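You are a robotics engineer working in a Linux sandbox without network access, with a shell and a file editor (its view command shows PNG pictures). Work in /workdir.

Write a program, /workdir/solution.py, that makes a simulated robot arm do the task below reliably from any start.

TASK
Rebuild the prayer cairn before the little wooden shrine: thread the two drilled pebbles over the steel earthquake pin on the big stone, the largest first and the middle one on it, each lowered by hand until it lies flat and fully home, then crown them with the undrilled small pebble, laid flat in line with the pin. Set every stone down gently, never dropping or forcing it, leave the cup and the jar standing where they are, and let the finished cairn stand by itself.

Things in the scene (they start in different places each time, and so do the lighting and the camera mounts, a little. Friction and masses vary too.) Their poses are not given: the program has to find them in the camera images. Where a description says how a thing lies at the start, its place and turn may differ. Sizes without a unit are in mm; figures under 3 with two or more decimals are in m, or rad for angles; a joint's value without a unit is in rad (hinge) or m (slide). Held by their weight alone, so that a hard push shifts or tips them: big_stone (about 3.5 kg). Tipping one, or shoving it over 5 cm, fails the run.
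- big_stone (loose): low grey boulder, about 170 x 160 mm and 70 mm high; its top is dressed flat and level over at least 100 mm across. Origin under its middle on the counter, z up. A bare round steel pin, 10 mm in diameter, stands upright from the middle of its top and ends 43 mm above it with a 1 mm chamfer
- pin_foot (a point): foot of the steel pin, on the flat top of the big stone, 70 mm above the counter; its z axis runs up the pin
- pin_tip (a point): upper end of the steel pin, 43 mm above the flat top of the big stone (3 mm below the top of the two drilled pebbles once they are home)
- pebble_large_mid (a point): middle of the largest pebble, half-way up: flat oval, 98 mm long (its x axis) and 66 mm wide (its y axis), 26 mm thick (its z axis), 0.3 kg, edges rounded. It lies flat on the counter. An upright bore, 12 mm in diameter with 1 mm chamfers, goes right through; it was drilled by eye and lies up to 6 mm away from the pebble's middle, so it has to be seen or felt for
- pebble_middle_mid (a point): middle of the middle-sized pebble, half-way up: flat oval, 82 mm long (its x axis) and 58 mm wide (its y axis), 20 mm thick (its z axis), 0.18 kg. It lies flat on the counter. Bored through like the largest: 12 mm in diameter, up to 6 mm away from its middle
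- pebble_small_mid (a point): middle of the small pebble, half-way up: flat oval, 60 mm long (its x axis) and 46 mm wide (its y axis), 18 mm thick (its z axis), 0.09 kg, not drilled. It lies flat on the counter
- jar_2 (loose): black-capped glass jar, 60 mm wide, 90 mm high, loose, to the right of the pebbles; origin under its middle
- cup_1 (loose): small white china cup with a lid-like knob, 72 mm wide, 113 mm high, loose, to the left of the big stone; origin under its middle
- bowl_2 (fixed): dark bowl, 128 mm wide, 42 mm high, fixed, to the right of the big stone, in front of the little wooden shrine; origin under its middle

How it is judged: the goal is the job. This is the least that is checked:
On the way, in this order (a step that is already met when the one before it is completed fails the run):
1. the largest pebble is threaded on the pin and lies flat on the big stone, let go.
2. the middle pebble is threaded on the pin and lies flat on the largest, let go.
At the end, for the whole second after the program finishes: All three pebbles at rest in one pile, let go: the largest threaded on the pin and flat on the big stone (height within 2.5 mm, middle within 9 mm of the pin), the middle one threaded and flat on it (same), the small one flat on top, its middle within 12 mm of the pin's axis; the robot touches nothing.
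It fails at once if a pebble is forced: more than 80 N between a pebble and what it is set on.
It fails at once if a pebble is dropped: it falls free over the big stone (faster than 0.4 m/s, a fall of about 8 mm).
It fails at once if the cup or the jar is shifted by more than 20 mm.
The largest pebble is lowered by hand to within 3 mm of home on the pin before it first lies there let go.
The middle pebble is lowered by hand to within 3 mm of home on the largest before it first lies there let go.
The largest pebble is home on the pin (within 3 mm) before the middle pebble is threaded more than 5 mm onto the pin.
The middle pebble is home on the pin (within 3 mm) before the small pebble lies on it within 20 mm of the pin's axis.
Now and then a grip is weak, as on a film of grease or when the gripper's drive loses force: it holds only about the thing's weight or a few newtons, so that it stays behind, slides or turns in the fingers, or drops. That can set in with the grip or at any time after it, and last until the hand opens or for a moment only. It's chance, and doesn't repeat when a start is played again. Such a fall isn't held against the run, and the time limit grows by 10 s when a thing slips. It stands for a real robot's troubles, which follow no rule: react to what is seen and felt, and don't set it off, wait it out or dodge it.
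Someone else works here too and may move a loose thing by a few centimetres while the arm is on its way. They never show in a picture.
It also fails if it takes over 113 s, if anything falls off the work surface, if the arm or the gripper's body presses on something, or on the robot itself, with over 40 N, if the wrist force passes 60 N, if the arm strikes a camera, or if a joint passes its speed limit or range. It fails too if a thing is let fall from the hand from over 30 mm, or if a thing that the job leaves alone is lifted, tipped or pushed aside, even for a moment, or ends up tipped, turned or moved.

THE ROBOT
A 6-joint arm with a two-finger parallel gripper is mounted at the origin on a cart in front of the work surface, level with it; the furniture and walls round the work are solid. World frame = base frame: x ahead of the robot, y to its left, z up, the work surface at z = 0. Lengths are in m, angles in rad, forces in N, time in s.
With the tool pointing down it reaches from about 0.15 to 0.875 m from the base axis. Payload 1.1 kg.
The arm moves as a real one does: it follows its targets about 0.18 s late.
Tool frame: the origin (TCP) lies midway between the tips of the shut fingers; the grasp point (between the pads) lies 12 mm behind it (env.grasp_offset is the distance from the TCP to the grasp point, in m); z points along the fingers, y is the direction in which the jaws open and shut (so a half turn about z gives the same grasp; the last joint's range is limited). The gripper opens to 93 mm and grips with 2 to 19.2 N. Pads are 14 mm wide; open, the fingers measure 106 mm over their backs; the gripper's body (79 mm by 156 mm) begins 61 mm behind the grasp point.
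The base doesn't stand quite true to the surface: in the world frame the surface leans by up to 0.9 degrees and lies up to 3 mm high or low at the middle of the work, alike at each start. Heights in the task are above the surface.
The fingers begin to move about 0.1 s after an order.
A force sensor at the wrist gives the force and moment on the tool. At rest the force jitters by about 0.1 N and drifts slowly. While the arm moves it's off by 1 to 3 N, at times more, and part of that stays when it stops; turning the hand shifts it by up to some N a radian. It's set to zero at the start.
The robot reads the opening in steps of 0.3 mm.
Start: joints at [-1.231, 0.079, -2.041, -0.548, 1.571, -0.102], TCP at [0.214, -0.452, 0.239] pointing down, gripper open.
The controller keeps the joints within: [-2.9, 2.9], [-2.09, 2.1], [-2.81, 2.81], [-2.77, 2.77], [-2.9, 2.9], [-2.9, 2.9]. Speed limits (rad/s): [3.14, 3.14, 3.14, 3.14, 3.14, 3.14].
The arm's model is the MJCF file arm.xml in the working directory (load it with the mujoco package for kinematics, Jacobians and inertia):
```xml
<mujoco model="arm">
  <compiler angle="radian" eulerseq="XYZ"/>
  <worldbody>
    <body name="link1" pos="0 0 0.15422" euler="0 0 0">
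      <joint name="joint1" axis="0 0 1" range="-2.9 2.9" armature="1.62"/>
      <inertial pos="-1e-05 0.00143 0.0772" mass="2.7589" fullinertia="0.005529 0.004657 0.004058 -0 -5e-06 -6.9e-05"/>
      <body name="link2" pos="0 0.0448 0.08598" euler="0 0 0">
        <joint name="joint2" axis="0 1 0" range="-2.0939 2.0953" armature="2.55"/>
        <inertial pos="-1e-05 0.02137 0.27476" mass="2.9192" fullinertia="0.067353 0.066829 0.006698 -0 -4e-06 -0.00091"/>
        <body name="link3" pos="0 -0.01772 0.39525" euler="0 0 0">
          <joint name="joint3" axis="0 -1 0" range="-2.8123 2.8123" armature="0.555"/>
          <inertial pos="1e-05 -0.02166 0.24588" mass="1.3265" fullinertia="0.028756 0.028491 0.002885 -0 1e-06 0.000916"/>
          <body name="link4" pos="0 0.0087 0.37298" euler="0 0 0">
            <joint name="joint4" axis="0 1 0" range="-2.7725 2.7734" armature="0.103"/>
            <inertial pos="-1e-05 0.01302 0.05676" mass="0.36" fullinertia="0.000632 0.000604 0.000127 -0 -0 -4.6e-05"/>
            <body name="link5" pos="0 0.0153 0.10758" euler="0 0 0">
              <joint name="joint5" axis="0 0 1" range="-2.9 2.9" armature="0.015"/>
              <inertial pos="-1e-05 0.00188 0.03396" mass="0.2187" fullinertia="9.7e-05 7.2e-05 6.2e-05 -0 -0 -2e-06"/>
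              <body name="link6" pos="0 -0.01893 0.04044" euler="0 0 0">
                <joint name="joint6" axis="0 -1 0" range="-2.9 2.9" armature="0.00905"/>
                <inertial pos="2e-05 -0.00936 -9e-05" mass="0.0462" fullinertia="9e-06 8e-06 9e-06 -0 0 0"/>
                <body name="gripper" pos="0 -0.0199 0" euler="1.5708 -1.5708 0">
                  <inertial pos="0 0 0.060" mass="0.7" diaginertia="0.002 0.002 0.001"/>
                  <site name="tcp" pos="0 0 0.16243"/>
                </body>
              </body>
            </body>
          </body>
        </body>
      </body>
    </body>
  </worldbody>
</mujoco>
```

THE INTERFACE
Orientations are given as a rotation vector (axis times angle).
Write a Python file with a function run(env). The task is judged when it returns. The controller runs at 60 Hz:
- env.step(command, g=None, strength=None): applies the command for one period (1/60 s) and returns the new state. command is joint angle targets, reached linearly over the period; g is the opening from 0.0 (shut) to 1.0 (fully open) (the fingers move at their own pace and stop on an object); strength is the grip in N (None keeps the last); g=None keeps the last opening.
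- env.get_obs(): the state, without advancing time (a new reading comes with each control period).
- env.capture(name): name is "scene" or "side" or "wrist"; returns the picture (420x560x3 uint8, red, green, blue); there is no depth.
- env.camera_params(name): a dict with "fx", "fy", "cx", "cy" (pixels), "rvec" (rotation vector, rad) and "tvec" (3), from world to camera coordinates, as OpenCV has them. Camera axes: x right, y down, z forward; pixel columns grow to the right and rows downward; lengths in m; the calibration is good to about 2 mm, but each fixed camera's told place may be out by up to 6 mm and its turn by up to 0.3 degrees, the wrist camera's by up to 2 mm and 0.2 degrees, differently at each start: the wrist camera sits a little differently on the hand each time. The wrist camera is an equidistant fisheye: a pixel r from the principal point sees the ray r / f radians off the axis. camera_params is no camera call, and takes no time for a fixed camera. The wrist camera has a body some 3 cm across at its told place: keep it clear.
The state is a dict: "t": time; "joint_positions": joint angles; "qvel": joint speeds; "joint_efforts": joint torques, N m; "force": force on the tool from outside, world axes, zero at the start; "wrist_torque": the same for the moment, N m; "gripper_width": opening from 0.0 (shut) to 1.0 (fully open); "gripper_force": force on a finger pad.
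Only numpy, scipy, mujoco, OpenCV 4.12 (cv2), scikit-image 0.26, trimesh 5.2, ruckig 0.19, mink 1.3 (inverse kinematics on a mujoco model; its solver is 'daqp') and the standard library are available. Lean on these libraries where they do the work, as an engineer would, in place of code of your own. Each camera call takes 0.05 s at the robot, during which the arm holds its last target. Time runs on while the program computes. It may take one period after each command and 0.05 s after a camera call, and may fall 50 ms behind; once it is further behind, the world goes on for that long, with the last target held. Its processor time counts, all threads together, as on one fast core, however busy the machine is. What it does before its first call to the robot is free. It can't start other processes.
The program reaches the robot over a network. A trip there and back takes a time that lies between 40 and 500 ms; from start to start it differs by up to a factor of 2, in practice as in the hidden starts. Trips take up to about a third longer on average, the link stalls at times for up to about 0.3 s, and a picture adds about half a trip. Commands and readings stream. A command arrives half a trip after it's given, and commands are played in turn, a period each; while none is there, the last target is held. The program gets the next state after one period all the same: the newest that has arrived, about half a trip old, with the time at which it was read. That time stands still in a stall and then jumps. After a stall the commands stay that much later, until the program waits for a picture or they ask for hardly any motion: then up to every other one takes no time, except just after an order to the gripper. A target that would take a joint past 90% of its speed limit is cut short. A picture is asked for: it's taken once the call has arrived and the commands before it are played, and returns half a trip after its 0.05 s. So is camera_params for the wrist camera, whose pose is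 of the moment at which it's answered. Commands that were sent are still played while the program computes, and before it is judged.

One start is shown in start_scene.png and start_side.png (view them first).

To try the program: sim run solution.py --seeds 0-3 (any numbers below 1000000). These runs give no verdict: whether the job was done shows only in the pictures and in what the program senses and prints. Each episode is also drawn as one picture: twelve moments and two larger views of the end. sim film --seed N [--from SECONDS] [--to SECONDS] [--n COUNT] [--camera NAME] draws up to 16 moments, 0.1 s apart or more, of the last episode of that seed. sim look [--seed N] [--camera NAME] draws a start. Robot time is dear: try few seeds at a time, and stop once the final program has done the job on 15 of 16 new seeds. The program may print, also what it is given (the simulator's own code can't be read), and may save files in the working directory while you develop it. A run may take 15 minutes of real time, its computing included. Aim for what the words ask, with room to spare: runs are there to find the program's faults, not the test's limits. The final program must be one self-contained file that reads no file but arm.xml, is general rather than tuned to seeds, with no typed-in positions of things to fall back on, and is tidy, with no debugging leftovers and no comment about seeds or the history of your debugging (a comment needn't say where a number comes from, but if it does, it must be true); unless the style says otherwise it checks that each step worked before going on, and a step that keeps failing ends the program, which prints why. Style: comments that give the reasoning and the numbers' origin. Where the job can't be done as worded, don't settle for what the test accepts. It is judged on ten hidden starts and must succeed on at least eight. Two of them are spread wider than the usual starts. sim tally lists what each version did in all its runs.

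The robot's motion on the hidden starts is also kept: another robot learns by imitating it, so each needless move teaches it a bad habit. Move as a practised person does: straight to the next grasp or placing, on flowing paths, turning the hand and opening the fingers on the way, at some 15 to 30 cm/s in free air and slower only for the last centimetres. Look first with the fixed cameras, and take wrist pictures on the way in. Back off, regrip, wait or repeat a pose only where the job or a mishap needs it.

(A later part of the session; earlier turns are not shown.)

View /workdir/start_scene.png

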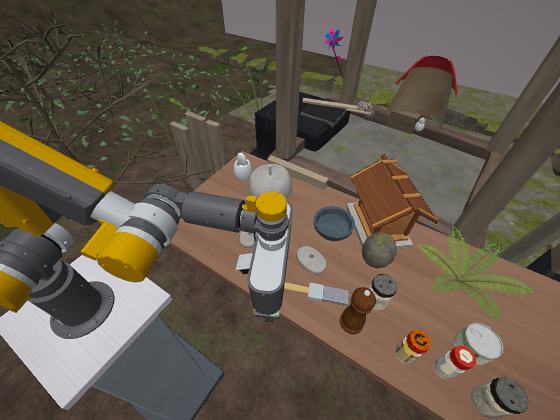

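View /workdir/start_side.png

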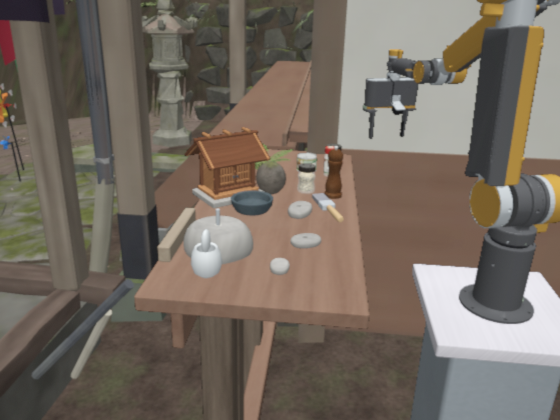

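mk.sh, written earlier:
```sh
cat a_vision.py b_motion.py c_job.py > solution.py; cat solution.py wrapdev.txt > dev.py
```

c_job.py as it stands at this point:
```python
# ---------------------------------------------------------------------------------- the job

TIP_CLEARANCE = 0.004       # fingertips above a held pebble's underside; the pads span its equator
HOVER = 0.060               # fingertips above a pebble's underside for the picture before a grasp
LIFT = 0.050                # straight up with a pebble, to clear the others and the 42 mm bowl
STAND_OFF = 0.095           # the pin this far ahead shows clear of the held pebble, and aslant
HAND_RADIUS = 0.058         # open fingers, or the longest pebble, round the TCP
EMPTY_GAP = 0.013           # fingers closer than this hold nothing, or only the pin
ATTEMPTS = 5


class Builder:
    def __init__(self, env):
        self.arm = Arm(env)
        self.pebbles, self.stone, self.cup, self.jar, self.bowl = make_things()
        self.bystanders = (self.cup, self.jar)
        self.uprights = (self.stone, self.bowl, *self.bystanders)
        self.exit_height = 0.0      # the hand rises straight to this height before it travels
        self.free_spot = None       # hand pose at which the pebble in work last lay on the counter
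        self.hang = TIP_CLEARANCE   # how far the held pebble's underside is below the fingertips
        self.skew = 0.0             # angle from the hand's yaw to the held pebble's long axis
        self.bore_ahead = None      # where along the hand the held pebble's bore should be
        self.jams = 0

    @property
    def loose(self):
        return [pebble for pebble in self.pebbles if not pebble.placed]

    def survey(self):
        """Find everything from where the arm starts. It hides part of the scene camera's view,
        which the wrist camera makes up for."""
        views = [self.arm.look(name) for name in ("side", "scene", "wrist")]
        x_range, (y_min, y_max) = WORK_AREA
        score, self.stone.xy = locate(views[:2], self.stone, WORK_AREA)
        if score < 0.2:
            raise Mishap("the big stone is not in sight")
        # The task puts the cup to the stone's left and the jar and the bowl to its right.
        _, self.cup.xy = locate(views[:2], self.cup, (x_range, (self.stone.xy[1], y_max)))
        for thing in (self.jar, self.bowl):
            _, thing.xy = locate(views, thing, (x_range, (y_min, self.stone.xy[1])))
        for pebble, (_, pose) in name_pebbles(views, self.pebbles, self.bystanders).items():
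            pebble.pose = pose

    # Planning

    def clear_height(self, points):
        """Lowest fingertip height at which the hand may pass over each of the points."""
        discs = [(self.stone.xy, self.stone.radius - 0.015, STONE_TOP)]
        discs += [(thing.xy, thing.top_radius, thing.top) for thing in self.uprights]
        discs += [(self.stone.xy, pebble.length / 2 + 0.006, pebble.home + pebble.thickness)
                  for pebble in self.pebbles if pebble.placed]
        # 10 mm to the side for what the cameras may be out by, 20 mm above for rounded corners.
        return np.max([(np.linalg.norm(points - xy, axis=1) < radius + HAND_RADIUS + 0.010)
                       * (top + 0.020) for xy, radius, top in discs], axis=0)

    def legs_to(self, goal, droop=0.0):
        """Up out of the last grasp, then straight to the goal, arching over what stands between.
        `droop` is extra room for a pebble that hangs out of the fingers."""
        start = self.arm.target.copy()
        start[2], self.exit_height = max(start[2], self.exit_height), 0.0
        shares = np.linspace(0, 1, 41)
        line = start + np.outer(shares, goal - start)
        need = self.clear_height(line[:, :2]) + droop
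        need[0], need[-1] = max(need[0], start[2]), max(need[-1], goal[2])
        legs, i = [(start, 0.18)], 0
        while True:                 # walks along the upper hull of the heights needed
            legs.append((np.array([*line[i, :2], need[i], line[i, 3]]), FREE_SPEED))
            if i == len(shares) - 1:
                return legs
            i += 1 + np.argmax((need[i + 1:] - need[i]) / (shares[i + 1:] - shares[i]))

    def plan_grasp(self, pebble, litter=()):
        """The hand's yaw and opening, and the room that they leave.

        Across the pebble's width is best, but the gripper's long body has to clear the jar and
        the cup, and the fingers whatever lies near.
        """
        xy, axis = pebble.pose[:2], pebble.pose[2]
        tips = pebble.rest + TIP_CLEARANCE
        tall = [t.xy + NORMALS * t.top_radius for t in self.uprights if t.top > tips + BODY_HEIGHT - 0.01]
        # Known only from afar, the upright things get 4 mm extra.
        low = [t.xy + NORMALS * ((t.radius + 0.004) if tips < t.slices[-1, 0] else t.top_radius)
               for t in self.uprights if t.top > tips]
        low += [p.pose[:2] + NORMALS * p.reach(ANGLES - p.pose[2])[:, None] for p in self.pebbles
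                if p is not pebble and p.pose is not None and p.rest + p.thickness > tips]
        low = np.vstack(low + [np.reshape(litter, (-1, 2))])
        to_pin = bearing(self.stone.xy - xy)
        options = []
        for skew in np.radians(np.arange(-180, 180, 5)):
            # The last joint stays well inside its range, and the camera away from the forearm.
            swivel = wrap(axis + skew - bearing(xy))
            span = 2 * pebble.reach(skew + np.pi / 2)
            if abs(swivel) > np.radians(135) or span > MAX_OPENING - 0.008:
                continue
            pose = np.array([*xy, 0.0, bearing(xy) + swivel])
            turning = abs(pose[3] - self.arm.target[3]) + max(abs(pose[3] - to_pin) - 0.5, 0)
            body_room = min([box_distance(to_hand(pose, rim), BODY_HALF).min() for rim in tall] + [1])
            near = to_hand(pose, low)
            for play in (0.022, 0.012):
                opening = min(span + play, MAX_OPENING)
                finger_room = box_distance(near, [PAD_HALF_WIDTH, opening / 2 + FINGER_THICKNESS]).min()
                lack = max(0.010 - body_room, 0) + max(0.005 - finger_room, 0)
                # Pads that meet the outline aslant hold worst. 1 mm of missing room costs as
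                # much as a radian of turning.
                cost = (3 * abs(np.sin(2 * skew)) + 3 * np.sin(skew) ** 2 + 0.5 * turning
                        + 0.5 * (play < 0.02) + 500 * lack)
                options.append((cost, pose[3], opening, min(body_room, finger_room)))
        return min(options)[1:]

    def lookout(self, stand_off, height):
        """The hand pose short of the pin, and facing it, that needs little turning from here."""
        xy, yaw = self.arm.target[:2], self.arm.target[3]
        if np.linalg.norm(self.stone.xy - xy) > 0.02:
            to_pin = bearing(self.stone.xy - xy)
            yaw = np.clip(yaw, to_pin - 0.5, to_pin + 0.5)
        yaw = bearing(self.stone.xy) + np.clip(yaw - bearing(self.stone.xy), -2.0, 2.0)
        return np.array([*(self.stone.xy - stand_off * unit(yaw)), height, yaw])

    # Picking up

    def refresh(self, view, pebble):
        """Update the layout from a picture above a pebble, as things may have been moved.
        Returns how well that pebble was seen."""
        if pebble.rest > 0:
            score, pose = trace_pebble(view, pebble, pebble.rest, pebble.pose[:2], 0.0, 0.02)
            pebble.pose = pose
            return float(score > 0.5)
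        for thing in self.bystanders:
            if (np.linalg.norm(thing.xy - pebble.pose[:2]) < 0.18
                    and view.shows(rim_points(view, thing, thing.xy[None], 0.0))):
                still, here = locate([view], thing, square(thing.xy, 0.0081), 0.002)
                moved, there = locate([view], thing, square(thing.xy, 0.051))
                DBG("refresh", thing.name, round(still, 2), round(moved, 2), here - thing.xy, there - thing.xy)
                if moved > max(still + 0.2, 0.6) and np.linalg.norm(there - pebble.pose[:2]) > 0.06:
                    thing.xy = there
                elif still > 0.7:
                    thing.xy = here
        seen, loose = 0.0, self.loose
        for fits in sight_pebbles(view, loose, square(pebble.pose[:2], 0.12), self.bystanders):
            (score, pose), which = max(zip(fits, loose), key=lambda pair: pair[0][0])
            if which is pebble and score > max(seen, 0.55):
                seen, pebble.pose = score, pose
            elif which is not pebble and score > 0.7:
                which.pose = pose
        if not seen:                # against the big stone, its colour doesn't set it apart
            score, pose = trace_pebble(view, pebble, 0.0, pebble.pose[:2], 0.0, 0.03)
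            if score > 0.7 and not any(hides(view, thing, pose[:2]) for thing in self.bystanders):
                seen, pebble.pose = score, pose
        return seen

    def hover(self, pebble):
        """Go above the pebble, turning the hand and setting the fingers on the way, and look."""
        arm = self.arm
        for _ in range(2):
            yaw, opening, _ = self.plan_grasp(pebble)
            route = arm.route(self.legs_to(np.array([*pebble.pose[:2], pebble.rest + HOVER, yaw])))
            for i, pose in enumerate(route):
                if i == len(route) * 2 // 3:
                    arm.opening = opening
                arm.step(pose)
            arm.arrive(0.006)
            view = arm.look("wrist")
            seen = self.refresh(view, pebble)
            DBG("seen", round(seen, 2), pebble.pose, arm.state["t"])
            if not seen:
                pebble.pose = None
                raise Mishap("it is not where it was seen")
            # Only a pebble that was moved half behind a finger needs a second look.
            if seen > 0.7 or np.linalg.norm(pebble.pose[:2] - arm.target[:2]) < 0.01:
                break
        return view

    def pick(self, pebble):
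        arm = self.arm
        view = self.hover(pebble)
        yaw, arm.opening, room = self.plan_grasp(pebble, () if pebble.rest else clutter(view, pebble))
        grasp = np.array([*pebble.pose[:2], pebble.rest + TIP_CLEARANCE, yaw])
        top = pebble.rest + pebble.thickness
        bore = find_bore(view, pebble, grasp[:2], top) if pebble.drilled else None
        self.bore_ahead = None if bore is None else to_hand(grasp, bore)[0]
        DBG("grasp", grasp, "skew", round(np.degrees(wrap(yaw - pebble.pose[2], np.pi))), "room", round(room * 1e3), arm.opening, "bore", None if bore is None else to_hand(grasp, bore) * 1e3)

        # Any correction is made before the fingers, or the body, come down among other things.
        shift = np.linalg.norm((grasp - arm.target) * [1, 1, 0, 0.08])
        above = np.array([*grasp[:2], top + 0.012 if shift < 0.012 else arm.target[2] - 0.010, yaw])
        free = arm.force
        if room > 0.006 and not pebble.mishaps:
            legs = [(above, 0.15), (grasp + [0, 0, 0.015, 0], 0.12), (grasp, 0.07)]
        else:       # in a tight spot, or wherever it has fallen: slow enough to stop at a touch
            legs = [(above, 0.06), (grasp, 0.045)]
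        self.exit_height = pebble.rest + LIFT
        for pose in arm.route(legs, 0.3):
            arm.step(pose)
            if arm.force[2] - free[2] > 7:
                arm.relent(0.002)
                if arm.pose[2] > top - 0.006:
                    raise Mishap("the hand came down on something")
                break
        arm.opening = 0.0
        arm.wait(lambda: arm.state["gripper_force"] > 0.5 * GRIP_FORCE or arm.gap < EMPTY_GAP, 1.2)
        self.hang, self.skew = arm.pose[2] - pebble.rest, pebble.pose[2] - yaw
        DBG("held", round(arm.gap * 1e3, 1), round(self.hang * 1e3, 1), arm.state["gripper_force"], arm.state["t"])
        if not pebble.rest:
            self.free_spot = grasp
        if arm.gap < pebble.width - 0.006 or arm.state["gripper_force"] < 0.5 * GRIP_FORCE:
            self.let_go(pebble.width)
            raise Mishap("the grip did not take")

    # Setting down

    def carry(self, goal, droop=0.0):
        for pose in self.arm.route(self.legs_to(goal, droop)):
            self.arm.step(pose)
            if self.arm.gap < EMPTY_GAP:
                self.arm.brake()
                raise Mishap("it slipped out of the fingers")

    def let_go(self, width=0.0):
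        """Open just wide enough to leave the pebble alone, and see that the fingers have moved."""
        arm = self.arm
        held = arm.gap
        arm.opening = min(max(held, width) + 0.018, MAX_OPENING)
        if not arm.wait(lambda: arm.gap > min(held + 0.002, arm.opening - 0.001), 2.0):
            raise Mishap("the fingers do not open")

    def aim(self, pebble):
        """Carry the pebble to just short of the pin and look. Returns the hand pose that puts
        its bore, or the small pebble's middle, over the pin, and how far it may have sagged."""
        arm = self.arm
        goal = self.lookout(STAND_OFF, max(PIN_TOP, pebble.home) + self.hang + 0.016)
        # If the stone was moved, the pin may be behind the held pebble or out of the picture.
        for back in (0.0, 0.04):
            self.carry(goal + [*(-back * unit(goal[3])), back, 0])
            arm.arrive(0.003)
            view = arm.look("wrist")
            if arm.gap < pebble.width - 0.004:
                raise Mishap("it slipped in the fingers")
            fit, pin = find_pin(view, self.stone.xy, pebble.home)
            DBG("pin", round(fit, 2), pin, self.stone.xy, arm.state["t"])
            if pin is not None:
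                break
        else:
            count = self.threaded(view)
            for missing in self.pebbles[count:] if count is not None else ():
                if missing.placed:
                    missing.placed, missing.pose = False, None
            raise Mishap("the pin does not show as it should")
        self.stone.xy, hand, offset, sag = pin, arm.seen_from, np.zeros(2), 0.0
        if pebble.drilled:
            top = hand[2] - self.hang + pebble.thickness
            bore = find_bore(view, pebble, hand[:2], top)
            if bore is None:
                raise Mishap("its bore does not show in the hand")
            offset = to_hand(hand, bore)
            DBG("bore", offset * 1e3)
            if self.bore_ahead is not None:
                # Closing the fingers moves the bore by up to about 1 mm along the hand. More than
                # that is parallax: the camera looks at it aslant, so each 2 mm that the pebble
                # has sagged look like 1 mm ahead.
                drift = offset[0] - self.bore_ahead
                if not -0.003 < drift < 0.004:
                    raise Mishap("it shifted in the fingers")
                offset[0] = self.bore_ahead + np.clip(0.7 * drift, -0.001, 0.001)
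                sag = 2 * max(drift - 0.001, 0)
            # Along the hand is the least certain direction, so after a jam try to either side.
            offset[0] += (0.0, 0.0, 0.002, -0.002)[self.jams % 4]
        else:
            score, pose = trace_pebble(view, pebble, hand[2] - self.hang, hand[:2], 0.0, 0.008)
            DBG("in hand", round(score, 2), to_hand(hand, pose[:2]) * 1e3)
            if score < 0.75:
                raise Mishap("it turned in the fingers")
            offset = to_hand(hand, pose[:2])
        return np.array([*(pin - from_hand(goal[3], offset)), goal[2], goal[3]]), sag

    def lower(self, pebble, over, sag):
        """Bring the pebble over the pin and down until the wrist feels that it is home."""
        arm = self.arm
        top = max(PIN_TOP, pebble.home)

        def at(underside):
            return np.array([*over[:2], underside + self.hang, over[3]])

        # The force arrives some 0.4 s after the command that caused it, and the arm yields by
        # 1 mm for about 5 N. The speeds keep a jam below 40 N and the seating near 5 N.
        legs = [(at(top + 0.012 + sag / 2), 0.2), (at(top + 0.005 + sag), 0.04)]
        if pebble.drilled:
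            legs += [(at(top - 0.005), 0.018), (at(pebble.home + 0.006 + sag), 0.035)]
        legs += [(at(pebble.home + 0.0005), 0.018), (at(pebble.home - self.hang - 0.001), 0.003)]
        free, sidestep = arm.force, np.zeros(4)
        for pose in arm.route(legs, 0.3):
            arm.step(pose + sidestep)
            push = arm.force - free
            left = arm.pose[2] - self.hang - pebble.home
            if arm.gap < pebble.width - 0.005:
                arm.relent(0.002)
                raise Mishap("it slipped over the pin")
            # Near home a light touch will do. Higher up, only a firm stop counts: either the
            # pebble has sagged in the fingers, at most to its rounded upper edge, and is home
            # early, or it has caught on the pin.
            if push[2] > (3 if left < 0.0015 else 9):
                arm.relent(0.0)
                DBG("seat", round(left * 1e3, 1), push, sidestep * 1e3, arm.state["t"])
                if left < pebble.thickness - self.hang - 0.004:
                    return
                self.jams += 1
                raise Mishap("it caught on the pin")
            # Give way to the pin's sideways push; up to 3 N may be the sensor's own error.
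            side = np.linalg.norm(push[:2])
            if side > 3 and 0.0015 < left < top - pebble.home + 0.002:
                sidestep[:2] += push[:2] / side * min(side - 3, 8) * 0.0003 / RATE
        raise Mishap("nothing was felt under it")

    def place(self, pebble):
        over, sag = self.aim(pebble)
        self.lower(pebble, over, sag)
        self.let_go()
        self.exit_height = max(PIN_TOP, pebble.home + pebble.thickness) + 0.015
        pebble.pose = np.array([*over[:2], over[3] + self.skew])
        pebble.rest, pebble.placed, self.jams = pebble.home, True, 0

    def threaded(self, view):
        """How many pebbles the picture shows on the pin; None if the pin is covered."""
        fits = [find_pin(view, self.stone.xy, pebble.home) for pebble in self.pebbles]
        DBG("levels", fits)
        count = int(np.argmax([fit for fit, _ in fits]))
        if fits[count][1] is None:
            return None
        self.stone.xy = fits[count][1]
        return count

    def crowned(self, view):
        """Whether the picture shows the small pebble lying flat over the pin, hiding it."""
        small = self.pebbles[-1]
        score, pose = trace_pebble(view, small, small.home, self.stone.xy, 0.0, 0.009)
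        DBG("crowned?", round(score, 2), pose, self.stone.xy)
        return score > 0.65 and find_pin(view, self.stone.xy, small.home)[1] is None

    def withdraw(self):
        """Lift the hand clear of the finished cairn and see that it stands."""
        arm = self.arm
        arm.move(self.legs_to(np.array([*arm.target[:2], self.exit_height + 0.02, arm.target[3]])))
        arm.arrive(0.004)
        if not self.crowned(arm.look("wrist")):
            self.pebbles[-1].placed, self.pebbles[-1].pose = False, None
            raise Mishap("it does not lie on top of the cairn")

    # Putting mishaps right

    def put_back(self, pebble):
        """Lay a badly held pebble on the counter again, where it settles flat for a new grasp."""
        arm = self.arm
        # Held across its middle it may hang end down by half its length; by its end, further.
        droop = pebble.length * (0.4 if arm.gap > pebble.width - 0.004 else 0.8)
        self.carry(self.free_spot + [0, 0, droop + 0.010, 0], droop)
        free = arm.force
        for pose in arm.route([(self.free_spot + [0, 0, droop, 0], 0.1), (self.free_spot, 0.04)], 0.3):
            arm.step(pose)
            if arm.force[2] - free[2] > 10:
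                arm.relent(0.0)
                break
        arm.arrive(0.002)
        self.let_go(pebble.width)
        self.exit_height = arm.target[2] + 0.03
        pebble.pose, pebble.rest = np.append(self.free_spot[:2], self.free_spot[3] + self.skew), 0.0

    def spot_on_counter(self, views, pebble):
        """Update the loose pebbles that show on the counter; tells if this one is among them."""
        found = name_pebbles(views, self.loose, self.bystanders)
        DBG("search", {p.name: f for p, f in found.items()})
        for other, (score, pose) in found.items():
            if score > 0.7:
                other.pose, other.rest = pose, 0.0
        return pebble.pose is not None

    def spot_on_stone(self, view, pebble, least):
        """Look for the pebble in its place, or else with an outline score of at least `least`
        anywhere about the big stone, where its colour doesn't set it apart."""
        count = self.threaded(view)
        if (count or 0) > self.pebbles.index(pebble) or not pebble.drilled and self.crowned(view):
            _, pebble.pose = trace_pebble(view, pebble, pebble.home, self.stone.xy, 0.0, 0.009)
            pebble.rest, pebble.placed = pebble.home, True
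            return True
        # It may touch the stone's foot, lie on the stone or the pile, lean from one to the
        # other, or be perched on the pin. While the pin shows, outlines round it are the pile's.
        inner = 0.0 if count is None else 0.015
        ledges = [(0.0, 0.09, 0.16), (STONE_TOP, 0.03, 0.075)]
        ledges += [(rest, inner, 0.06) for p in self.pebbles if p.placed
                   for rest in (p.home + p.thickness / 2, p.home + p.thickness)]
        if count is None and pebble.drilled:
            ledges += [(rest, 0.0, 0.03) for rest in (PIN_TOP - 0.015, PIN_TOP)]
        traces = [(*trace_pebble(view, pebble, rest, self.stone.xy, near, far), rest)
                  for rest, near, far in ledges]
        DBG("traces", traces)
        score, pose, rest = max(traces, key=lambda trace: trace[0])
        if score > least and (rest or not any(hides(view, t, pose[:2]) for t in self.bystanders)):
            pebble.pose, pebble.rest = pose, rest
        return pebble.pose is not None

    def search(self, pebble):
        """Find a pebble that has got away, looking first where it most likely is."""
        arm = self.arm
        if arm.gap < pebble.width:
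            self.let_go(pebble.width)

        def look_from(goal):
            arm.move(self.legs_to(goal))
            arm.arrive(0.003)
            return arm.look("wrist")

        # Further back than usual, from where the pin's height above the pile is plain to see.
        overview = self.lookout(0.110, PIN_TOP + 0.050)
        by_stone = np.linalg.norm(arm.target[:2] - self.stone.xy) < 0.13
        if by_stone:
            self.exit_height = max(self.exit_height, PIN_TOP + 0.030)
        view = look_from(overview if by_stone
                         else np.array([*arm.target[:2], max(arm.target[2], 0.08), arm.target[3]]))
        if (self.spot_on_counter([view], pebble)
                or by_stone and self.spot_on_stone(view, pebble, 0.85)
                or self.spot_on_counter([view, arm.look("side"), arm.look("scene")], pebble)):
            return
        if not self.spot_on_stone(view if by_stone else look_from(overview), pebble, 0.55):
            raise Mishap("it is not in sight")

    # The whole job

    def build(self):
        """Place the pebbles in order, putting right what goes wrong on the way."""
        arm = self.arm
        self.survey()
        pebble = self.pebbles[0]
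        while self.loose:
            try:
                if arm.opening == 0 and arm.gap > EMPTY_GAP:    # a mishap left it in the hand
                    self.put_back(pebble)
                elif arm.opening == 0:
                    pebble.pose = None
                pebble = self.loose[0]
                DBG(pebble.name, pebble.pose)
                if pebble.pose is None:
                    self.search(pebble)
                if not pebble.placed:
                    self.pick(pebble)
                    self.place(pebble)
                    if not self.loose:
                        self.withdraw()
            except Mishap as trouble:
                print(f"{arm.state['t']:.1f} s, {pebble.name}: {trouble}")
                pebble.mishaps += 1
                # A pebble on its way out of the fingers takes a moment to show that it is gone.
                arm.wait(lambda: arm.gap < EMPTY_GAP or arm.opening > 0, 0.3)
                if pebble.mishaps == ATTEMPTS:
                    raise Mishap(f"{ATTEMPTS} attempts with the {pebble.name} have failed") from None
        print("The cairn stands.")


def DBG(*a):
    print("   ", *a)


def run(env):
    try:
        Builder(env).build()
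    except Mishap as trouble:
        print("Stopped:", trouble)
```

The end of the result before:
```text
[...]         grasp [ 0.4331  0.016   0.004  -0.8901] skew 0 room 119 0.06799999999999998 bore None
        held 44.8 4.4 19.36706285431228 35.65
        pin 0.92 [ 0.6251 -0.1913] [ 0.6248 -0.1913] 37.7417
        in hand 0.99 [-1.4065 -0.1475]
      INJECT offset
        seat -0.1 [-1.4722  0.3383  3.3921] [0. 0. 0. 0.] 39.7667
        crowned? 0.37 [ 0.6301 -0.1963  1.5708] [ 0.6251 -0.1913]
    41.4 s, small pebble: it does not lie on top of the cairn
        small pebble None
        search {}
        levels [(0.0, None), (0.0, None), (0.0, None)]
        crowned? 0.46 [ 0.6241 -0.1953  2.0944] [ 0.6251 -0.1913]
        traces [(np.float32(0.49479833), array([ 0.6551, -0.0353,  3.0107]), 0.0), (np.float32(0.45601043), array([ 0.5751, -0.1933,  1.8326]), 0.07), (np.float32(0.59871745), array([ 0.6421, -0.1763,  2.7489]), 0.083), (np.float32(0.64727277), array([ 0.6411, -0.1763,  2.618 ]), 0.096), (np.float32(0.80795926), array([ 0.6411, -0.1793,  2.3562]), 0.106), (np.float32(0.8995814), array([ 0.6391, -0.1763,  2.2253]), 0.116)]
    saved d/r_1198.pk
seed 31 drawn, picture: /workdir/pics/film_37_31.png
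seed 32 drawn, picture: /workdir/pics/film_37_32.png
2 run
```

```bash
cd /workdir; python - <<'E'
s=open('c_job.py').read()
s=s.replace('''            score, pose = trace_pebble(view, pebble, pebble.rest, pebble.pose[:2], 0.0, 0.02)
            pebble.pose = pose
            return float(score > 0.5)
''','''            return self.triangulate(view, pebble)
''')
s=s.replace('''    def refresh(self, view, pebble):''','''    def triangulate(self, view, pebble):
        """Fix a pebble that has strayed onto the stone. One picture tells its height poorly, so
        its line of sight is crossed with that in the picture in which it was found."""
        score, pose = trace_pebble(view, pebble, pebble.rest, pebble.pose[:2], 0.0, 0.03)
        if score < 0.55:
            return 0.0
        rests = np.arange(STONE_TOP, PIN_TOP + 0.0035, 0.001)
        level = 0.6 * pebble.thickness
        places = [np.array([seen.slide(xy, pebble.rest + level, rest + level) for rest in rests])
                  for seen, xy in ((view, pose[:2]), (self.found_in, pebble.pose[:2]))]
        rest = rests[np.linalg.norm(places[0] - places[1], axis=1).argmin()]
        # It most likely lies flat on something, if that is within the crossing's error.
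        rest = next((p.home for p in self.pebbles if abs(p.home - rest) < 0.005), rest)
        pose[:2] = view.slide(pose[:2], pebble.rest + level, rest + level)
        DBG("triangulated", pebble.rest, rest)
        pebble.pose, pebble.rest = pose, rest
        return 1.0

    def refresh(self, view, pebble):''')
s=s.replace("            pebble.pose, pebble.rest = pose, rest\n        return pebble.pose is not None","            pebble.pose, pebble.rest, self.found_in = pose, rest, view\n        return pebble.pose is not None")
s=s.replace("        self.jams = 0\n\n","        self.found_in = None        # the picture that showed a stray pebble on the stone\n        self.jams = 0\n\n",1)
s=s.replace('''            body_room = min([box_distance(to_hand(pose, rim), BODY_HALF).min() for rim in tall] + [1])
''','''            body_room = box_distance(to_hand(pose, tall), BODY_HALF).min(initial=1.0)
''').replace("FINGER_THICKNESS]).min()","FINGER_THICKNESS]).min(initial=1.0)")
s=s.replace("        low = np.vstack(low + [np.reshape(litter, (-1, 2))])\n","        tall, low = np.reshape(tall, (-1, 2)), np.vstack(low + [np.reshape(litter, (-1, 2))])\n")
open('c_job.py','w').write(s)
E
sh mk.sh; wc -l a_vision.py b_motion.py c_job.py; cat dev.py > devo.py; cat >> devo.py <<'E'

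_aim = Builder.aim
_done = set()
def aim(s, p):
    over, sag = _aim(s, p)
    if p.name not in _done and p.name[0] == "s":
        _done.add(p.name); print("  INJECT offset")
        over[:2] += unit(s.pebbles[1].pose[2]) * .02
    return over, sag
Builder.aim = aim
E
sim run devo.py --seeds 31 | grep -v "  bore"; cat c_job.py
```

```text
  493 a_vision.py
  138 b_motion.py
  481 c_job.py
 1112 total
seed 31: ran (39.48 s, 0.92 s of it while the program computed)
  peaks (forces smoothed over 0.04 s; joint_speed as a share of its limit): {'wrist_N': 9.46, 'joint_speed': 0.32}; upsets: ['pebble_large was moved 18 mm at 2.2 s']
  printed:
        large pebble [ 0.3635 -0.2451  1.6755]
        seen 0.95 [ 0.3603 -0.227   1.6755] 3.2833
        grasp [ 0.3603 -0.227   0.004  -1.4661] skew 0 room 25 0.088 bore [-2.4649  3.1971]
        held 65.2 4.5 19.20269857509993 4.5917
        pin 0.92 [ 0.6469 -0.2364] [ 0.6459 -0.2361] 6.7083
        seat -0.0 [-3.0424  1.6202  3.3988] [0. 0. 0. 0.] 10.1583
        middle pebble [ 0.4613 -0.1833  2.6442]
        seen 0.97 [ 0.4609 -0.1835  2.618 ] 12.5667
        grasp [ 0.4609 -0.1835  0.004  -0.5236] skew 0 room 94 0.07999999999999999 bore [ 3.0549 -2.7753]
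        held 57.1 4.4 19.262044936185703 13.8917
        pin 0.98 [ 0.647  -0.2359] [ 0.6469 -0.2364] 15.7583
        seat -0.1 [-0.8626  0.7149  3.0189] [0. 0. 0. 0.] 18.5083
        small pebble [ 0.4942 -0.0025  1.9111]
        seen 0.98 [0.4919 0.0079 1.9373] 21.1083
        grasp [ 0.4919  0.0079  0.004  -1.2043] skew 0 room 62 0.06799999999999998 bore None
        held 44.5 4.5 19.225766711169854 22.3833
        pin 0.98 [ 0.6457 -0.2356] [ 0.647  -0.2359] 24.4833
        in hand 1.0 [-1.2924 -0.5742]
      INJECT offset
        seat -0.0 [-1.0175  0.1291  3.0489] [0. 0. 0. 0.] 26.4083
        crowned? 0.55 [ 0.6537 -0.2386  2.3562] [ 0.6457 -0.2356]
    28.0 s, small pebble: it does not lie on top of the cairn
        small pebble None
        search {}
        levels [(0.0, None), (0.0, None), (0.0, None)]
        crowned? 0.51 [ 0.6397 -0.2306  0.5236] [ 0.6457 -0.2356]
        traces [(np.float32(0.52601963), array([ 0.8037, -0.2436,  2.618 ]), 0.0), (np.float32(0.54506934), array([ 0.6157, -0.2326,  1.309 ]), 0.07), (np.float32(0.8048075), array([ 0.6257, -0.2366,  1.9635]), 0.083), (np.float32(0.9987965), array([ 0.6267, -0.2336,  1.8326]), 0.096), (np.float32(0.9677543), array([ 0.6277, -0.2306,  1.8326]), 0.106), (np.float32(0.9098575), array([ 0.6267, -0.2266,  1.9635]), 0.116)]
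        triangulated 0.096 0.116
        seen 1.0 [ 0.6283 -0.2245  1.8326] 31.1333
        grasp [ 0.6283 -0.2245  0.12   -1.309 ] skew 0 room 1000 0.06799999999999998 bore None
        held 44.8 4.3 19.135211832231107 32.65
        pin 0.98 [ 0.6459 -0.2357] [ 0.6457 -0.2356] 34.275
        in hand 0.99 [ 2.2346 -0.0804]
        seat -0.0 [-1.4356  0.6575  3.1747] [0. 0. 0. 0.] 36.3417
        crowned? 0.92 [ 0.6469 -0.2367  2.3562] [ 0.6459 -0.2357]
    The cairn stands.
    saved d/r_63bc.pk
seed 31 drawn, picture: /workdir/pics/film_38_31.png
1 run
# ---------------------------------------------------------------------------------- the job

TIP_CLEARANCE = 0.004       # fingertips above a held pebble's underside; the pads span its equator
HOVER = 0.060               # fingertips above a pebble's underside for the picture before a grasp
LIFT = 0.050                # straight up with a pebble, to clear the others and the 42 mm bowl
STAND_OFF = 0.095           # the pin this far ahead shows clear of the held pebble, and aslant
HAND_RADIUS = 0.058         # open fingers, or the longest pebble, round the TCP
EMPTY_GAP = 0.013           # fingers closer than this hold nothing, or only the pin
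ATTEMPTS = 5


class Builder:
    def __init__(self, env):
        self.arm = Arm(env)
        self.pebbles, self.stone, self.cup, self.jar, self.bowl = make_things()
        self.bystanders = (self.cup, self.jar)
        self.uprights = (self.stone, self.bowl, *self.bystanders)
        self.exit_height = 0.0      # the hand rises straight to this height before it travels
        self.free_spot = None       # hand pose at which the pebble in work last lay on the counter
        self.hang = TIP_CLEARANCE   # how far the held pebble's underside is below the fingertips
        self.skew = 0.0             # angle from the hand's yaw to the held pebble's long axis
        self.bore_ahead = None      # where along the hand the held pebble's bore should be
        self.found_in = None        # the picture that showed a stray pebble on the stone
        self.jams = 0

    @property
    def loose(self):
        return [pebble for pebble in self.pebbles if not pebble.placed]

    def survey(self):
        """Find everything from where the arm starts. It hides part of the scene camera's view,
        which the wrist camera makes up for."""
        views = [self.arm.look(name) for name in ("side", "scene", "wrist")]
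        x_range, (y_min, y_max) = WORK_AREA
        score, self.stone.xy = locate(views[:2], self.stone, WORK_AREA)
        if score < 0.2:
            raise Mishap("the big stone is not in sight")
        # The task puts the cup to the stone's left and the jar and the bowl to its right.
        _, self.cup.xy = locate(views[:2], self.cup, (x_range, (self.stone.xy[1], y_max)))
        for thing in (self.jar, self.bowl):
            _, thing.xy = locate(views, thing, (x_range, (y_min, self.stone.xy[1])))
        for pebble, (_, pose) in name_pebbles(views, self.pebbles, self.bystanders).items():
            pebble.pose = pose

    # Planning

    def clear_height(self, points):
        """Lowest fingertip height at which the hand may pass over each of the points."""
        discs = [(self.stone.xy, self.stone.radius - 0.015, STONE_TOP)]
        discs += [(thing.xy, thing.top_radius, thing.top) for thing in self.uprights]
        discs += [(self.stone.xy, pebble.length / 2 + 0.006, pebble.home + pebble.thickness)
                  for pebble in self.pebbles if pebble.placed]
        # 10 mm to the side for what the cameras may be out by, 20 mm above for rounded corners.
        return np.max([(np.linalg.norm(points - xy, axis=1) < radius + HAND_RADIUS + 0.010)
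                       * (top + 0.020) for xy, radius, top in discs], axis=0)

    def legs_to(self, goal, droop=0.0):
        """Up out of the last grasp, then straight to the goal, arching over what stands between.
        `droop` is extra room for a pebble that hangs out of the fingers."""
        start = self.arm.target.copy()
        start[2], self.exit_height = max(start[2], self.exit_height), 0.0
        shares = np.linspace(0, 1, 41)
        line = start + np.outer(shares, goal - start)
        need = self.clear_height(line[:, :2]) + droop
        need[0], need[-1] = max(need[0], start[2]), max(need[-1], goal[2])
        legs, i = [(start, 0.18)], 0
        while True:                 # walks along the upper hull of the heights needed
            legs.append((np.array([*line[i, :2], need[i], line[i, 3]]), FREE_SPEED))
            if i == len(shares) - 1:
                return legs
            i += 1 + np.argmax((need[i + 1:] - need[i]) / (shares[i + 1:] - shares[i]))

    def plan_grasp(self, pebble, litter=()):
        """The hand's yaw and opening, and the room that they leave.

        Across the pebble's width is best, but the gripper's long body has to clear the jar and
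        the cup, and the fingers whatever lies near.
        """
        xy, axis = pebble.pose[:2], pebble.pose[2]
        tips = pebble.rest + TIP_CLEARANCE
        tall = [t.xy + NORMALS * t.top_radius for t in self.uprights if t.top > tips + BODY_HEIGHT - 0.01]
        # Known only from afar, the upright things get 4 mm extra.
        low = [t.xy + NORMALS * ((t.radius + 0.004) if tips < t.slices[-1, 0] else t.top_radius)
               for t in self.uprights if t.top > tips]
        low += [p.pose[:2] + NORMALS * p.reach(ANGLES - p.pose[2])[:, None] for p in self.pebbles
                if p is not pebble and p.pose is not None and p.rest + p.thickness > tips]
        tall, low = np.reshape(tall, (-1, 2)), np.vstack(low + [np.reshape(litter, (-1, 2))])
        to_pin = bearing(self.stone.xy - xy)
        options = []
        for skew in np.radians(np.arange(-180, 180, 5)):
            # The last joint stays well inside its range, and the camera away from the forearm.
            swivel = wrap(axis + skew - bearing(xy))
            span = 2 * pebble.reach(skew + np.pi / 2)
            if abs(swivel) > np.radians(135) or span > MAX_OPENING - 0.008:
                continue
            pose = np.array([*xy, 0.0, bearing(xy) + swivel])
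            turning = abs(pose[3] - self.arm.target[3]) + max(abs(pose[3] - to_pin) - 0.5, 0)
            body_room = box_distance(to_hand(pose, tall), BODY_HALF).min(initial=1.0)
            near = to_hand(pose, low)
            for play in (0.022, 0.012):
                opening = min(span + play, MAX_OPENING)
                finger_room = box_distance(near, [PAD_HALF_WIDTH, opening / 2 + FINGER_THICKNESS]).min(initial=1.0)
                lack = max(0.010 - body_room, 0) + max(0.005 - finger_room, 0)
                # Pads that meet the outline aslant hold worst. 1 mm of missing room costs as
                # much as a radian of turning.
                cost = (3 * abs(np.sin(2 * skew)) + 3 * np.sin(skew) ** 2 + 0.5 * turning
                        + 0.5 * (play < 0.02) + 500 * lack)
                options.append((cost, pose[3], opening, min(body_room, finger_room)))
        return min(options)[1:]

    def lookout(self, stand_off, height):
        """The hand pose short of the pin, and facing it, that needs little turning from here."""
        xy, yaw = self.arm.target[:2], self.arm.target[3]
        if np.linalg.norm(self.stone.xy - xy) > 0.02:
            to_pin = bearing(self.stone.xy - xy)
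            yaw = np.clip(yaw, to_pin - 0.5, to_pin + 0.5)
        yaw = bearing(self.stone.xy) + np.clip(yaw - bearing(self.stone.xy), -2.0, 2.0)
        return np.array([*(self.stone.xy - stand_off * unit(yaw)), height, yaw])

    # Picking up

    def triangulate(self, view, pebble):
        """Fix a pebble that has strayed onto the stone. One picture tells its height poorly, so
        its line of sight is crossed with that in the picture in which it was found."""
        score, pose = trace_pebble(view, pebble, pebble.rest, pebble.pose[:2], 0.0, 0.03)
        if score < 0.55:
            return 0.0
        rests = np.arange(STONE_TOP, PIN_TOP + 0.0035, 0.001)
        level = 0.6 * pebble.thickness
        places = [np.array([seen.slide(xy, pebble.rest + level, rest + level) for rest in rests])
                  for seen, xy in ((view, pose[:2]), (self.found_in, pebble.pose[:2]))]
        rest = rests[np.linalg.norm(places[0] - places[1], axis=1).argmin()]
        # It most likely lies flat on something, if that is within the crossing's error.
        rest = next((p.home for p in self.pebbles if abs(p.home - rest) < 0.005), rest)
        pose[:2] = view.slide(pose[:2], pebble.rest + level, rest + level)
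        DBG("triangulated", pebble.rest, rest)
        pebble.pose, pebble.rest = pose, rest
        return 1.0

    def refresh(self, view, pebble):
        """Update the layout from a picture above a pebble, as things may have been moved.
        Returns how well that pebble was seen."""
        if pebble.rest > 0:
            return self.triangulate(view, pebble)
        for thing in self.bystanders:
            if (np.linalg.norm(thing.xy - pebble.pose[:2]) < 0.18
                    and view.shows(rim_points(view, thing, thing.xy[None], 0.0))):
                still, here = locate([view], thing, square(thing.xy, 0.0081), 0.002)
                moved, there = locate([view], thing, square(thing.xy, 0.051))
                DBG("refresh", thing.name, round(still, 2), round(moved, 2), here - thing.xy, there - thing.xy)
                if moved > max(still + 0.2, 0.6) and np.linalg.norm(there - pebble.pose[:2]) > 0.06:
                    thing.xy = there
                elif still > 0.7:
                    thing.xy = here
        seen, loose = 0.0, self.loose
        for fits in sight_pebbles(view, loose, square(pebble.pose[:2], 0.12), self.bystanders):
            (score, pose), which = max(zip(fits, loose), key=lambda pair: pair[0][0])
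            if which is pebble and score > max(seen, 0.55):
                seen, pebble.pose = score, pose
            elif which is not pebble and score > 0.7:
                which.pose = pose
        if not seen:                # against the big stone, its colour doesn't set it apart
            score, pose = trace_pebble(view, pebble, 0.0, pebble.pose[:2], 0.0, 0.03)
            if score > 0.7 and not any(hides(view, thing, pose[:2]) for thing in self.bystanders):
                seen, pebble.pose = score, pose
        return seen

    def hover(self, pebble):
        """Go above the pebble, turning the hand and setting the fingers on the way, and look."""
        arm = self.arm
        for _ in range(2):
            yaw, opening, _ = self.plan_grasp(pebble)
            route = arm.route(self.legs_to(np.array([*pebble.pose[:2], pebble.rest + HOVER, yaw])))
            for i, pose in enumerate(route):
                if i == len(route) * 2 // 3:
                    arm.opening = opening
                arm.step(pose)
            arm.arrive(0.006)
            view = arm.look("wrist")
            seen = self.refresh(view, pebble)
            DBG("seen", round(seen, 2), pebble.pose, arm.state["t"])
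            if not seen:
                pebble.pose = None
                raise Mishap("it is not where it was seen")
            # Only a pebble that was moved half behind a finger needs a second look.
            if seen > 0.7 or np.linalg.norm(pebble.pose[:2] - arm.target[:2]) < 0.01:
                break
        return view

    def pick(self, pebble):
        arm = self.arm
        view = self.hover(pebble)
        yaw, arm.opening, room = self.plan_grasp(pebble, () if pebble.rest else clutter(view, pebble))
        grasp = np.array([*pebble.pose[:2], pebble.rest + TIP_CLEARANCE, yaw])
        top = pebble.rest + pebble.thickness
        bore = find_bore(view, pebble, grasp[:2], top) if pebble.drilled else None
        self.bore_ahead = None if bore is None else to_hand(grasp, bore)[0]
        DBG("grasp", grasp, "skew", round(np.degrees(wrap(yaw - pebble.pose[2], np.pi))), "room", round(room * 1e3), arm.opening, "bore", None if bore is None else to_hand(grasp, bore) * 1e3)

        # Any correction is made before the fingers, or the body, come down among other things.
        shift = np.linalg.norm((grasp - arm.target) * [1, 1, 0, 0.08])
        above = np.array([*grasp[:2], top + 0.012 if shift < 0.012 else arm.target[2] - 0.010, yaw])
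        free = arm.force
        if room > 0.006 and not pebble.mishaps:
            legs = [(above, 0.15), (grasp + [0, 0, 0.015, 0], 0.12), (grasp, 0.07)]
        else:       # in a tight spot, or wherever it has fallen: slow enough to stop at a touch
            legs = [(above, 0.06), (grasp, 0.045)]
        self.exit_height = pebble.rest + LIFT
        for pose in arm.route(legs, 0.3):
            arm.step(pose)
            if arm.force[2] - free[2] > 7:
                arm.relent(0.002)
                if arm.pose[2] > top - 0.006:
                    raise Mishap("the hand came down on something")
                break
        arm.opening = 0.0
        arm.wait(lambda: arm.state["gripper_force"] > 0.5 * GRIP_FORCE or arm.gap < EMPTY_GAP, 1.2)
        self.hang, self.skew = arm.pose[2] - pebble.rest, pebble.pose[2] - yaw
        DBG("held", round(arm.gap * 1e3, 1), round(self.hang * 1e3, 1), arm.state["gripper_force"], arm.state["t"])
        if not pebble.rest:
            self.free_spot = grasp
        if arm.gap < pebble.width - 0.006 or arm.state["gripper_force"] < 0.5 * GRIP_FORCE:
            self.let_go(pebble.width)
            raise Mishap("the grip did not take")

    # Setting down

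    def carry(self, goal, droop=0.0):
        for pose in self.arm.route(self.legs_to(goal, droop)):
            self.arm.step(pose)
            if self.arm.gap < EMPTY_GAP:
                self.arm.brake()
                raise Mishap("it slipped out of the fingers")

    def let_go(self, width=0.0):
        """Open just wide enough to leave the pebble alone, and see that the fingers have moved."""
        arm = self.arm
        held = arm.gap
        arm.opening = min(max(held, width) + 0.018, MAX_OPENING)
        if not arm.wait(lambda: arm.gap > min(held + 0.002, arm.opening - 0.001), 2.0):
            raise Mishap("the fingers do not open")

    def aim(self, pebble):
        """Carry the pebble to just short of the pin and look. Returns the hand pose that puts
        its bore, or the small pebble's middle, over the pin, and how far it may have sagged."""
        arm = self.arm
        goal = self.lookout(STAND_OFF, max(PIN_TOP, pebble.home) + self.hang + 0.016)
        # If the stone was moved, the pin may be behind the held pebble or out of the picture.
        for back in (0.0, 0.04):
            self.carry(goal + [*(-back * unit(goal[3])), back, 0])
            arm.arrive(0.003)
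            view = arm.look("wrist")
            if arm.gap < pebble.width - 0.004:
                raise Mishap("it slipped in the fingers")
            fit, pin = find_pin(view, self.stone.xy, pebble.home)
            DBG("pin", round(fit, 2), pin, self.stone.xy, arm.state["t"])
            if pin is not None:
                break
        else:
            count = self.threaded(view)
            for missing in self.pebbles[count:] if count is not None else ():
                if missing.placed:
                    missing.placed, missing.pose = False, None
            raise Mishap("the pin does not show as it should")
        self.stone.xy, hand, offset, sag = pin, arm.seen_from, np.zeros(2), 0.0
        if pebble.drilled:
            top = hand[2] - self.hang + pebble.thickness
            bore = find_bore(view, pebble, hand[:2], top)
            if bore is None:
                raise Mishap("its bore does not show in the hand")
            offset = to_hand(hand, bore)
            DBG("bore", offset * 1e3)
            if self.bore_ahead is not None:
                # Closing the fingers moves the bore by up to about 1 mm along the hand. More than
                # that is parallax: the camera looks at it aslant, so each 2 mm that the pebble
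                # has sagged look like 1 mm ahead.
                drift = offset[0] - self.bore_ahead
                if not -0.003 < drift < 0.004:
                    raise Mishap("it shifted in the fingers")
                offset[0] = self.bore_ahead + np.clip(0.7 * drift, -0.001, 0.001)
                sag = 2 * max(drift - 0.001, 0)
            # Along the hand is the least certain direction, so after a jam try to either side.
            offset[0] += (0.0, 0.0, 0.002, -0.002)[self.jams % 4]
        else:
            score, pose = trace_pebble(view, pebble, hand[2] - self.hang, hand[:2], 0.0, 0.008)
            DBG("in hand", round(score, 2), to_hand(hand, pose[:2]) * 1e3)
            if score < 0.75:
                raise Mishap("it turned in the fingers")
            offset = to_hand(hand, pose[:2])
        return np.array([*(pin - from_hand(goal[3], offset)), goal[2], goal[3]]), sag

    def lower(self, pebble, over, sag):
        """Bring the pebble over the pin and down until the wrist feels that it is home."""
        arm = self.arm
        top = max(PIN_TOP, pebble.home)

        def at(underside):
            return np.array([*over[:2], underside + self.hang, over[3]])

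        # The force arrives some 0.4 s after the command that caused it, and the arm yields by
        # 1 mm for about 5 N. The speeds keep a jam below 40 N and the seating near 5 N.
        legs = [(at(top + 0.012 + sag / 2), 0.2), (at(top + 0.005 + sag), 0.04)]
        if pebble.drilled:
            legs += [(at(top - 0.005), 0.018), (at(pebble.home + 0.006 + sag), 0.035)]
        legs += [(at(pebble.home + 0.0005), 0.018), (at(pebble.home - self.hang - 0.001), 0.003)]
        free, sidestep = arm.force, np.zeros(4)
        for pose in arm.route(legs, 0.3):
            arm.step(pose + sidestep)
            push = arm.force - free
            left = arm.pose[2] - self.hang - pebble.home
            if arm.gap < pebble.width - 0.005:
                arm.relent(0.002)
                raise Mishap("it slipped over the pin")
            # Near home a light touch will do. Higher up, only a firm stop counts: either the
            # pebble has sagged in the fingers, at most to its rounded upper edge, and is home
            # early, or it has caught on the pin.
            if push[2] > (3 if left < 0.0015 else 9):
                arm.relent(0.0)
                DBG("seat", round(left * 1e3, 1), push, sidestep * 1e3, arm.state["t"])
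                if left < pebble.thickness - self.hang - 0.004:
                    return
                self.jams += 1
                raise Mishap("it caught on the pin")
            # Give way to the pin's sideways push; up to 3 N may be the sensor's own error.
            side = np.linalg.norm(push[:2])
            if side > 3 and 0.0015 < left < top - pebble.home + 0.002:
                sidestep[:2] += push[:2] / side * min(side - 3, 8) * 0.0003 / RATE
        raise Mishap("nothing was felt under it")

    def place(self, pebble):
        over, sag = self.aim(pebble)
        self.lower(pebble, over, sag)
        self.let_go()
        self.exit_height = max(PIN_TOP, pebble.home + pebble.thickness) + 0.015
        pebble.pose = np.array([*over[:2], over[3] + self.skew])
        pebble.rest, pebble.placed, self.jams = pebble.home, True, 0

    def threaded(self, view):
        """How many pebbles the picture shows on the pin; None if the pin is covered."""
        fits = [find_pin(view, self.stone.xy, pebble.home) for pebble in self.pebbles]
        DBG("levels", fits)
        count = int(np.argmax([fit for fit, _ in fits]))
        if fits[count][1] is None:
            return None
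        self.stone.xy = fits[count][1]
        return count

    def crowned(self, view):
        """Whether the picture shows the small pebble lying flat over the pin, hiding it."""
        small = self.pebbles[-1]
        score, pose = trace_pebble(view, small, small.home, self.stone.xy, 0.0, 0.009)
        DBG("crowned?", round(score, 2), pose, self.stone.xy)
        return score > 0.65 and find_pin(view, self.stone.xy, small.home)[1] is None

    def withdraw(self):
        """Lift the hand clear of the finished cairn and see that it stands."""
        arm = self.arm
        arm.move(self.legs_to(np.array([*arm.target[:2], self.exit_height + 0.02, arm.target[3]])))
        arm.arrive(0.004)
        if not self.crowned(arm.look("wrist")):
            self.pebbles[-1].placed, self.pebbles[-1].pose = False, None
            raise Mishap("it does not lie on top of the cairn")

    # Putting mishaps right

    def put_back(self, pebble):
        """Lay a badly held pebble on the counter again, where it settles flat for a new grasp."""
        arm = self.arm
        # Held across its middle it may hang end down by half its length; by its end, further.
        droop = pebble.length * (0.4 if arm.gap > pebble.width - 0.004 else 0.8)
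        self.carry(self.free_spot + [0, 0, droop + 0.010, 0], droop)
        free = arm.force
        for pose in arm.route([(self.free_spot + [0, 0, droop, 0], 0.1), (self.free_spot, 0.04)], 0.3):
            arm.step(pose)
            if arm.force[2] - free[2] > 10:
                arm.relent(0.0)
                break
        arm.arrive(0.002)
        self.let_go(pebble.width)
        self.exit_height = arm.target[2] + 0.03
        pebble.pose, pebble.rest = np.append(self.free_spot[:2], self.free_spot[3] + self.skew), 0.0

    def spot_on_counter(self, views, pebble):
        """Update the loose pebbles that show on the counter; tells if this one is among them."""
        found = name_pebbles(views, self.loose, self.bystanders)
        DBG("search", {p.name: f for p, f in found.items()})
        for other, (score, pose) in found.items():
            if score > 0.7:
                other.pose, other.rest = pose, 0.0
        return pebble.pose is not None

    def spot_on_stone(self, view, pebble, least):
        """Look for the pebble in its place, or else with an outline score of at least `least`
        anywhere about the big stone, where its colour doesn't set it apart."""
        count = self.threaded(view)
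        if (count or 0) > self.pebbles.index(pebble) or not pebble.drilled and self.crowned(view):
            _, pebble.pose = trace_pebble(view, pebble, pebble.home, self.stone.xy, 0.0, 0.009)
            pebble.rest, pebble.placed = pebble.home, True
            return True
        # It may touch the stone's foot, lie on the stone or the pile, lean from one to the
        # other, or be perched on the pin. While the pin shows, outlines round it are the pile's.
        inner = 0.0 if count is None else 0.015
        ledges = [(0.0, 0.09, 0.16), (STONE_TOP, 0.03, 0.075)]
        ledges += [(rest, inner, 0.06) for p in self.pebbles if p.placed
                   for rest in (p.home + p.thickness / 2, p.home + p.thickness)]
        if count is None and pebble.drilled:
            ledges += [(rest, 0.0, 0.03) for rest in (PIN_TOP - 0.015, PIN_TOP)]
        traces = [(*trace_pebble(view, pebble, rest, self.stone.xy, near, far), rest)
                  for rest, near, far in ledges]
        DBG("traces", traces)
        score, pose, rest = max(traces, key=lambda trace: trace[0])
        if score > least and (rest or not any(hides(view, t, pose[:2]) for t in self.bystanders)):
            pebble.pose, pebble.rest, self.found_in = pose, rest, view
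        return pebble.pose is not None

    def search(self, pebble):
        """Find a pebble that has got away, looking first where it most likely is."""
        arm = self.arm
        if arm.gap < pebble.width:
            self.let_go(pebble.width)

        def look_from(goal):
            arm.move(self.legs_to(goal))
            arm.arrive(0.003)
            return arm.look("wrist")

        # Further back than usual, from where the pin's height above the pile is plain to see.
        overview = self.lookout(0.110, PIN_TOP + 0.050)
        by_stone = np.linalg.norm(arm.target[:2] - self.stone.xy) < 0.13
        if by_stone:
            self.exit_height = max(self.exit_height, PIN_TOP + 0.030)
        view = look_from(overview if by_stone
                         else np.array([*arm.target[:2], max(arm.target[2], 0.08), arm.target[3]]))
        if (self.spot_on_counter([view], pebble)
                or by_stone and self.spot_on_stone(view, pebble, 0.85)
                or self.spot_on_counter([view, arm.look("side"), arm.look("scene")], pebble)):
            return
        if not self.spot_on_stone(view if by_stone else look_from(overview), pebble, 0.55):
            raise Mishap("it is not in sight")

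    # The whole job

    def build(self):
        """Place the pebbles in order, putting right what goes wrong on the way."""
        arm = self.arm
        self.survey()
        pebble = self.pebbles[0]
        while self.loose:
            try:
                if arm.opening == 0 and arm.gap > EMPTY_GAP:    # a mishap left it in the hand
                    self.put_back(pebble)
                elif arm.opening == 0:
                    pebble.pose = None
                pebble = self.loose[0]
                DBG(pebble.name, pebble.pose)
                if pebble.pose is None:
                    self.search(pebble)
                if not pebble.placed:
                    self.pick(pebble)
                    self.place(pebble)
                    if not self.loose:
                        self.withdraw()
            except Mishap as trouble:
                print(f"{arm.state['t']:.1f} s, {pebble.name}: {trouble}")
                pebble.mishaps += 1
                # A pebble on its way out of the fingers takes a moment to show that it is gone.
                arm.wait(lambda: arm.gap < EMPTY_GAP or arm.opening > 0, 0.3)
                if pebble.mishaps == ATTEMPTS:
                    raise Mishap(f"{ATTEMPTS} attempts with the {pebble.name} have failed") from None
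        print("The cairn stands.")


def DBG(*a):
    print("   ", *a)


def run(env):
    try:
        Builder(env).build()
    except Mishap as trouble:
        print("Stopped:", trouble)
```

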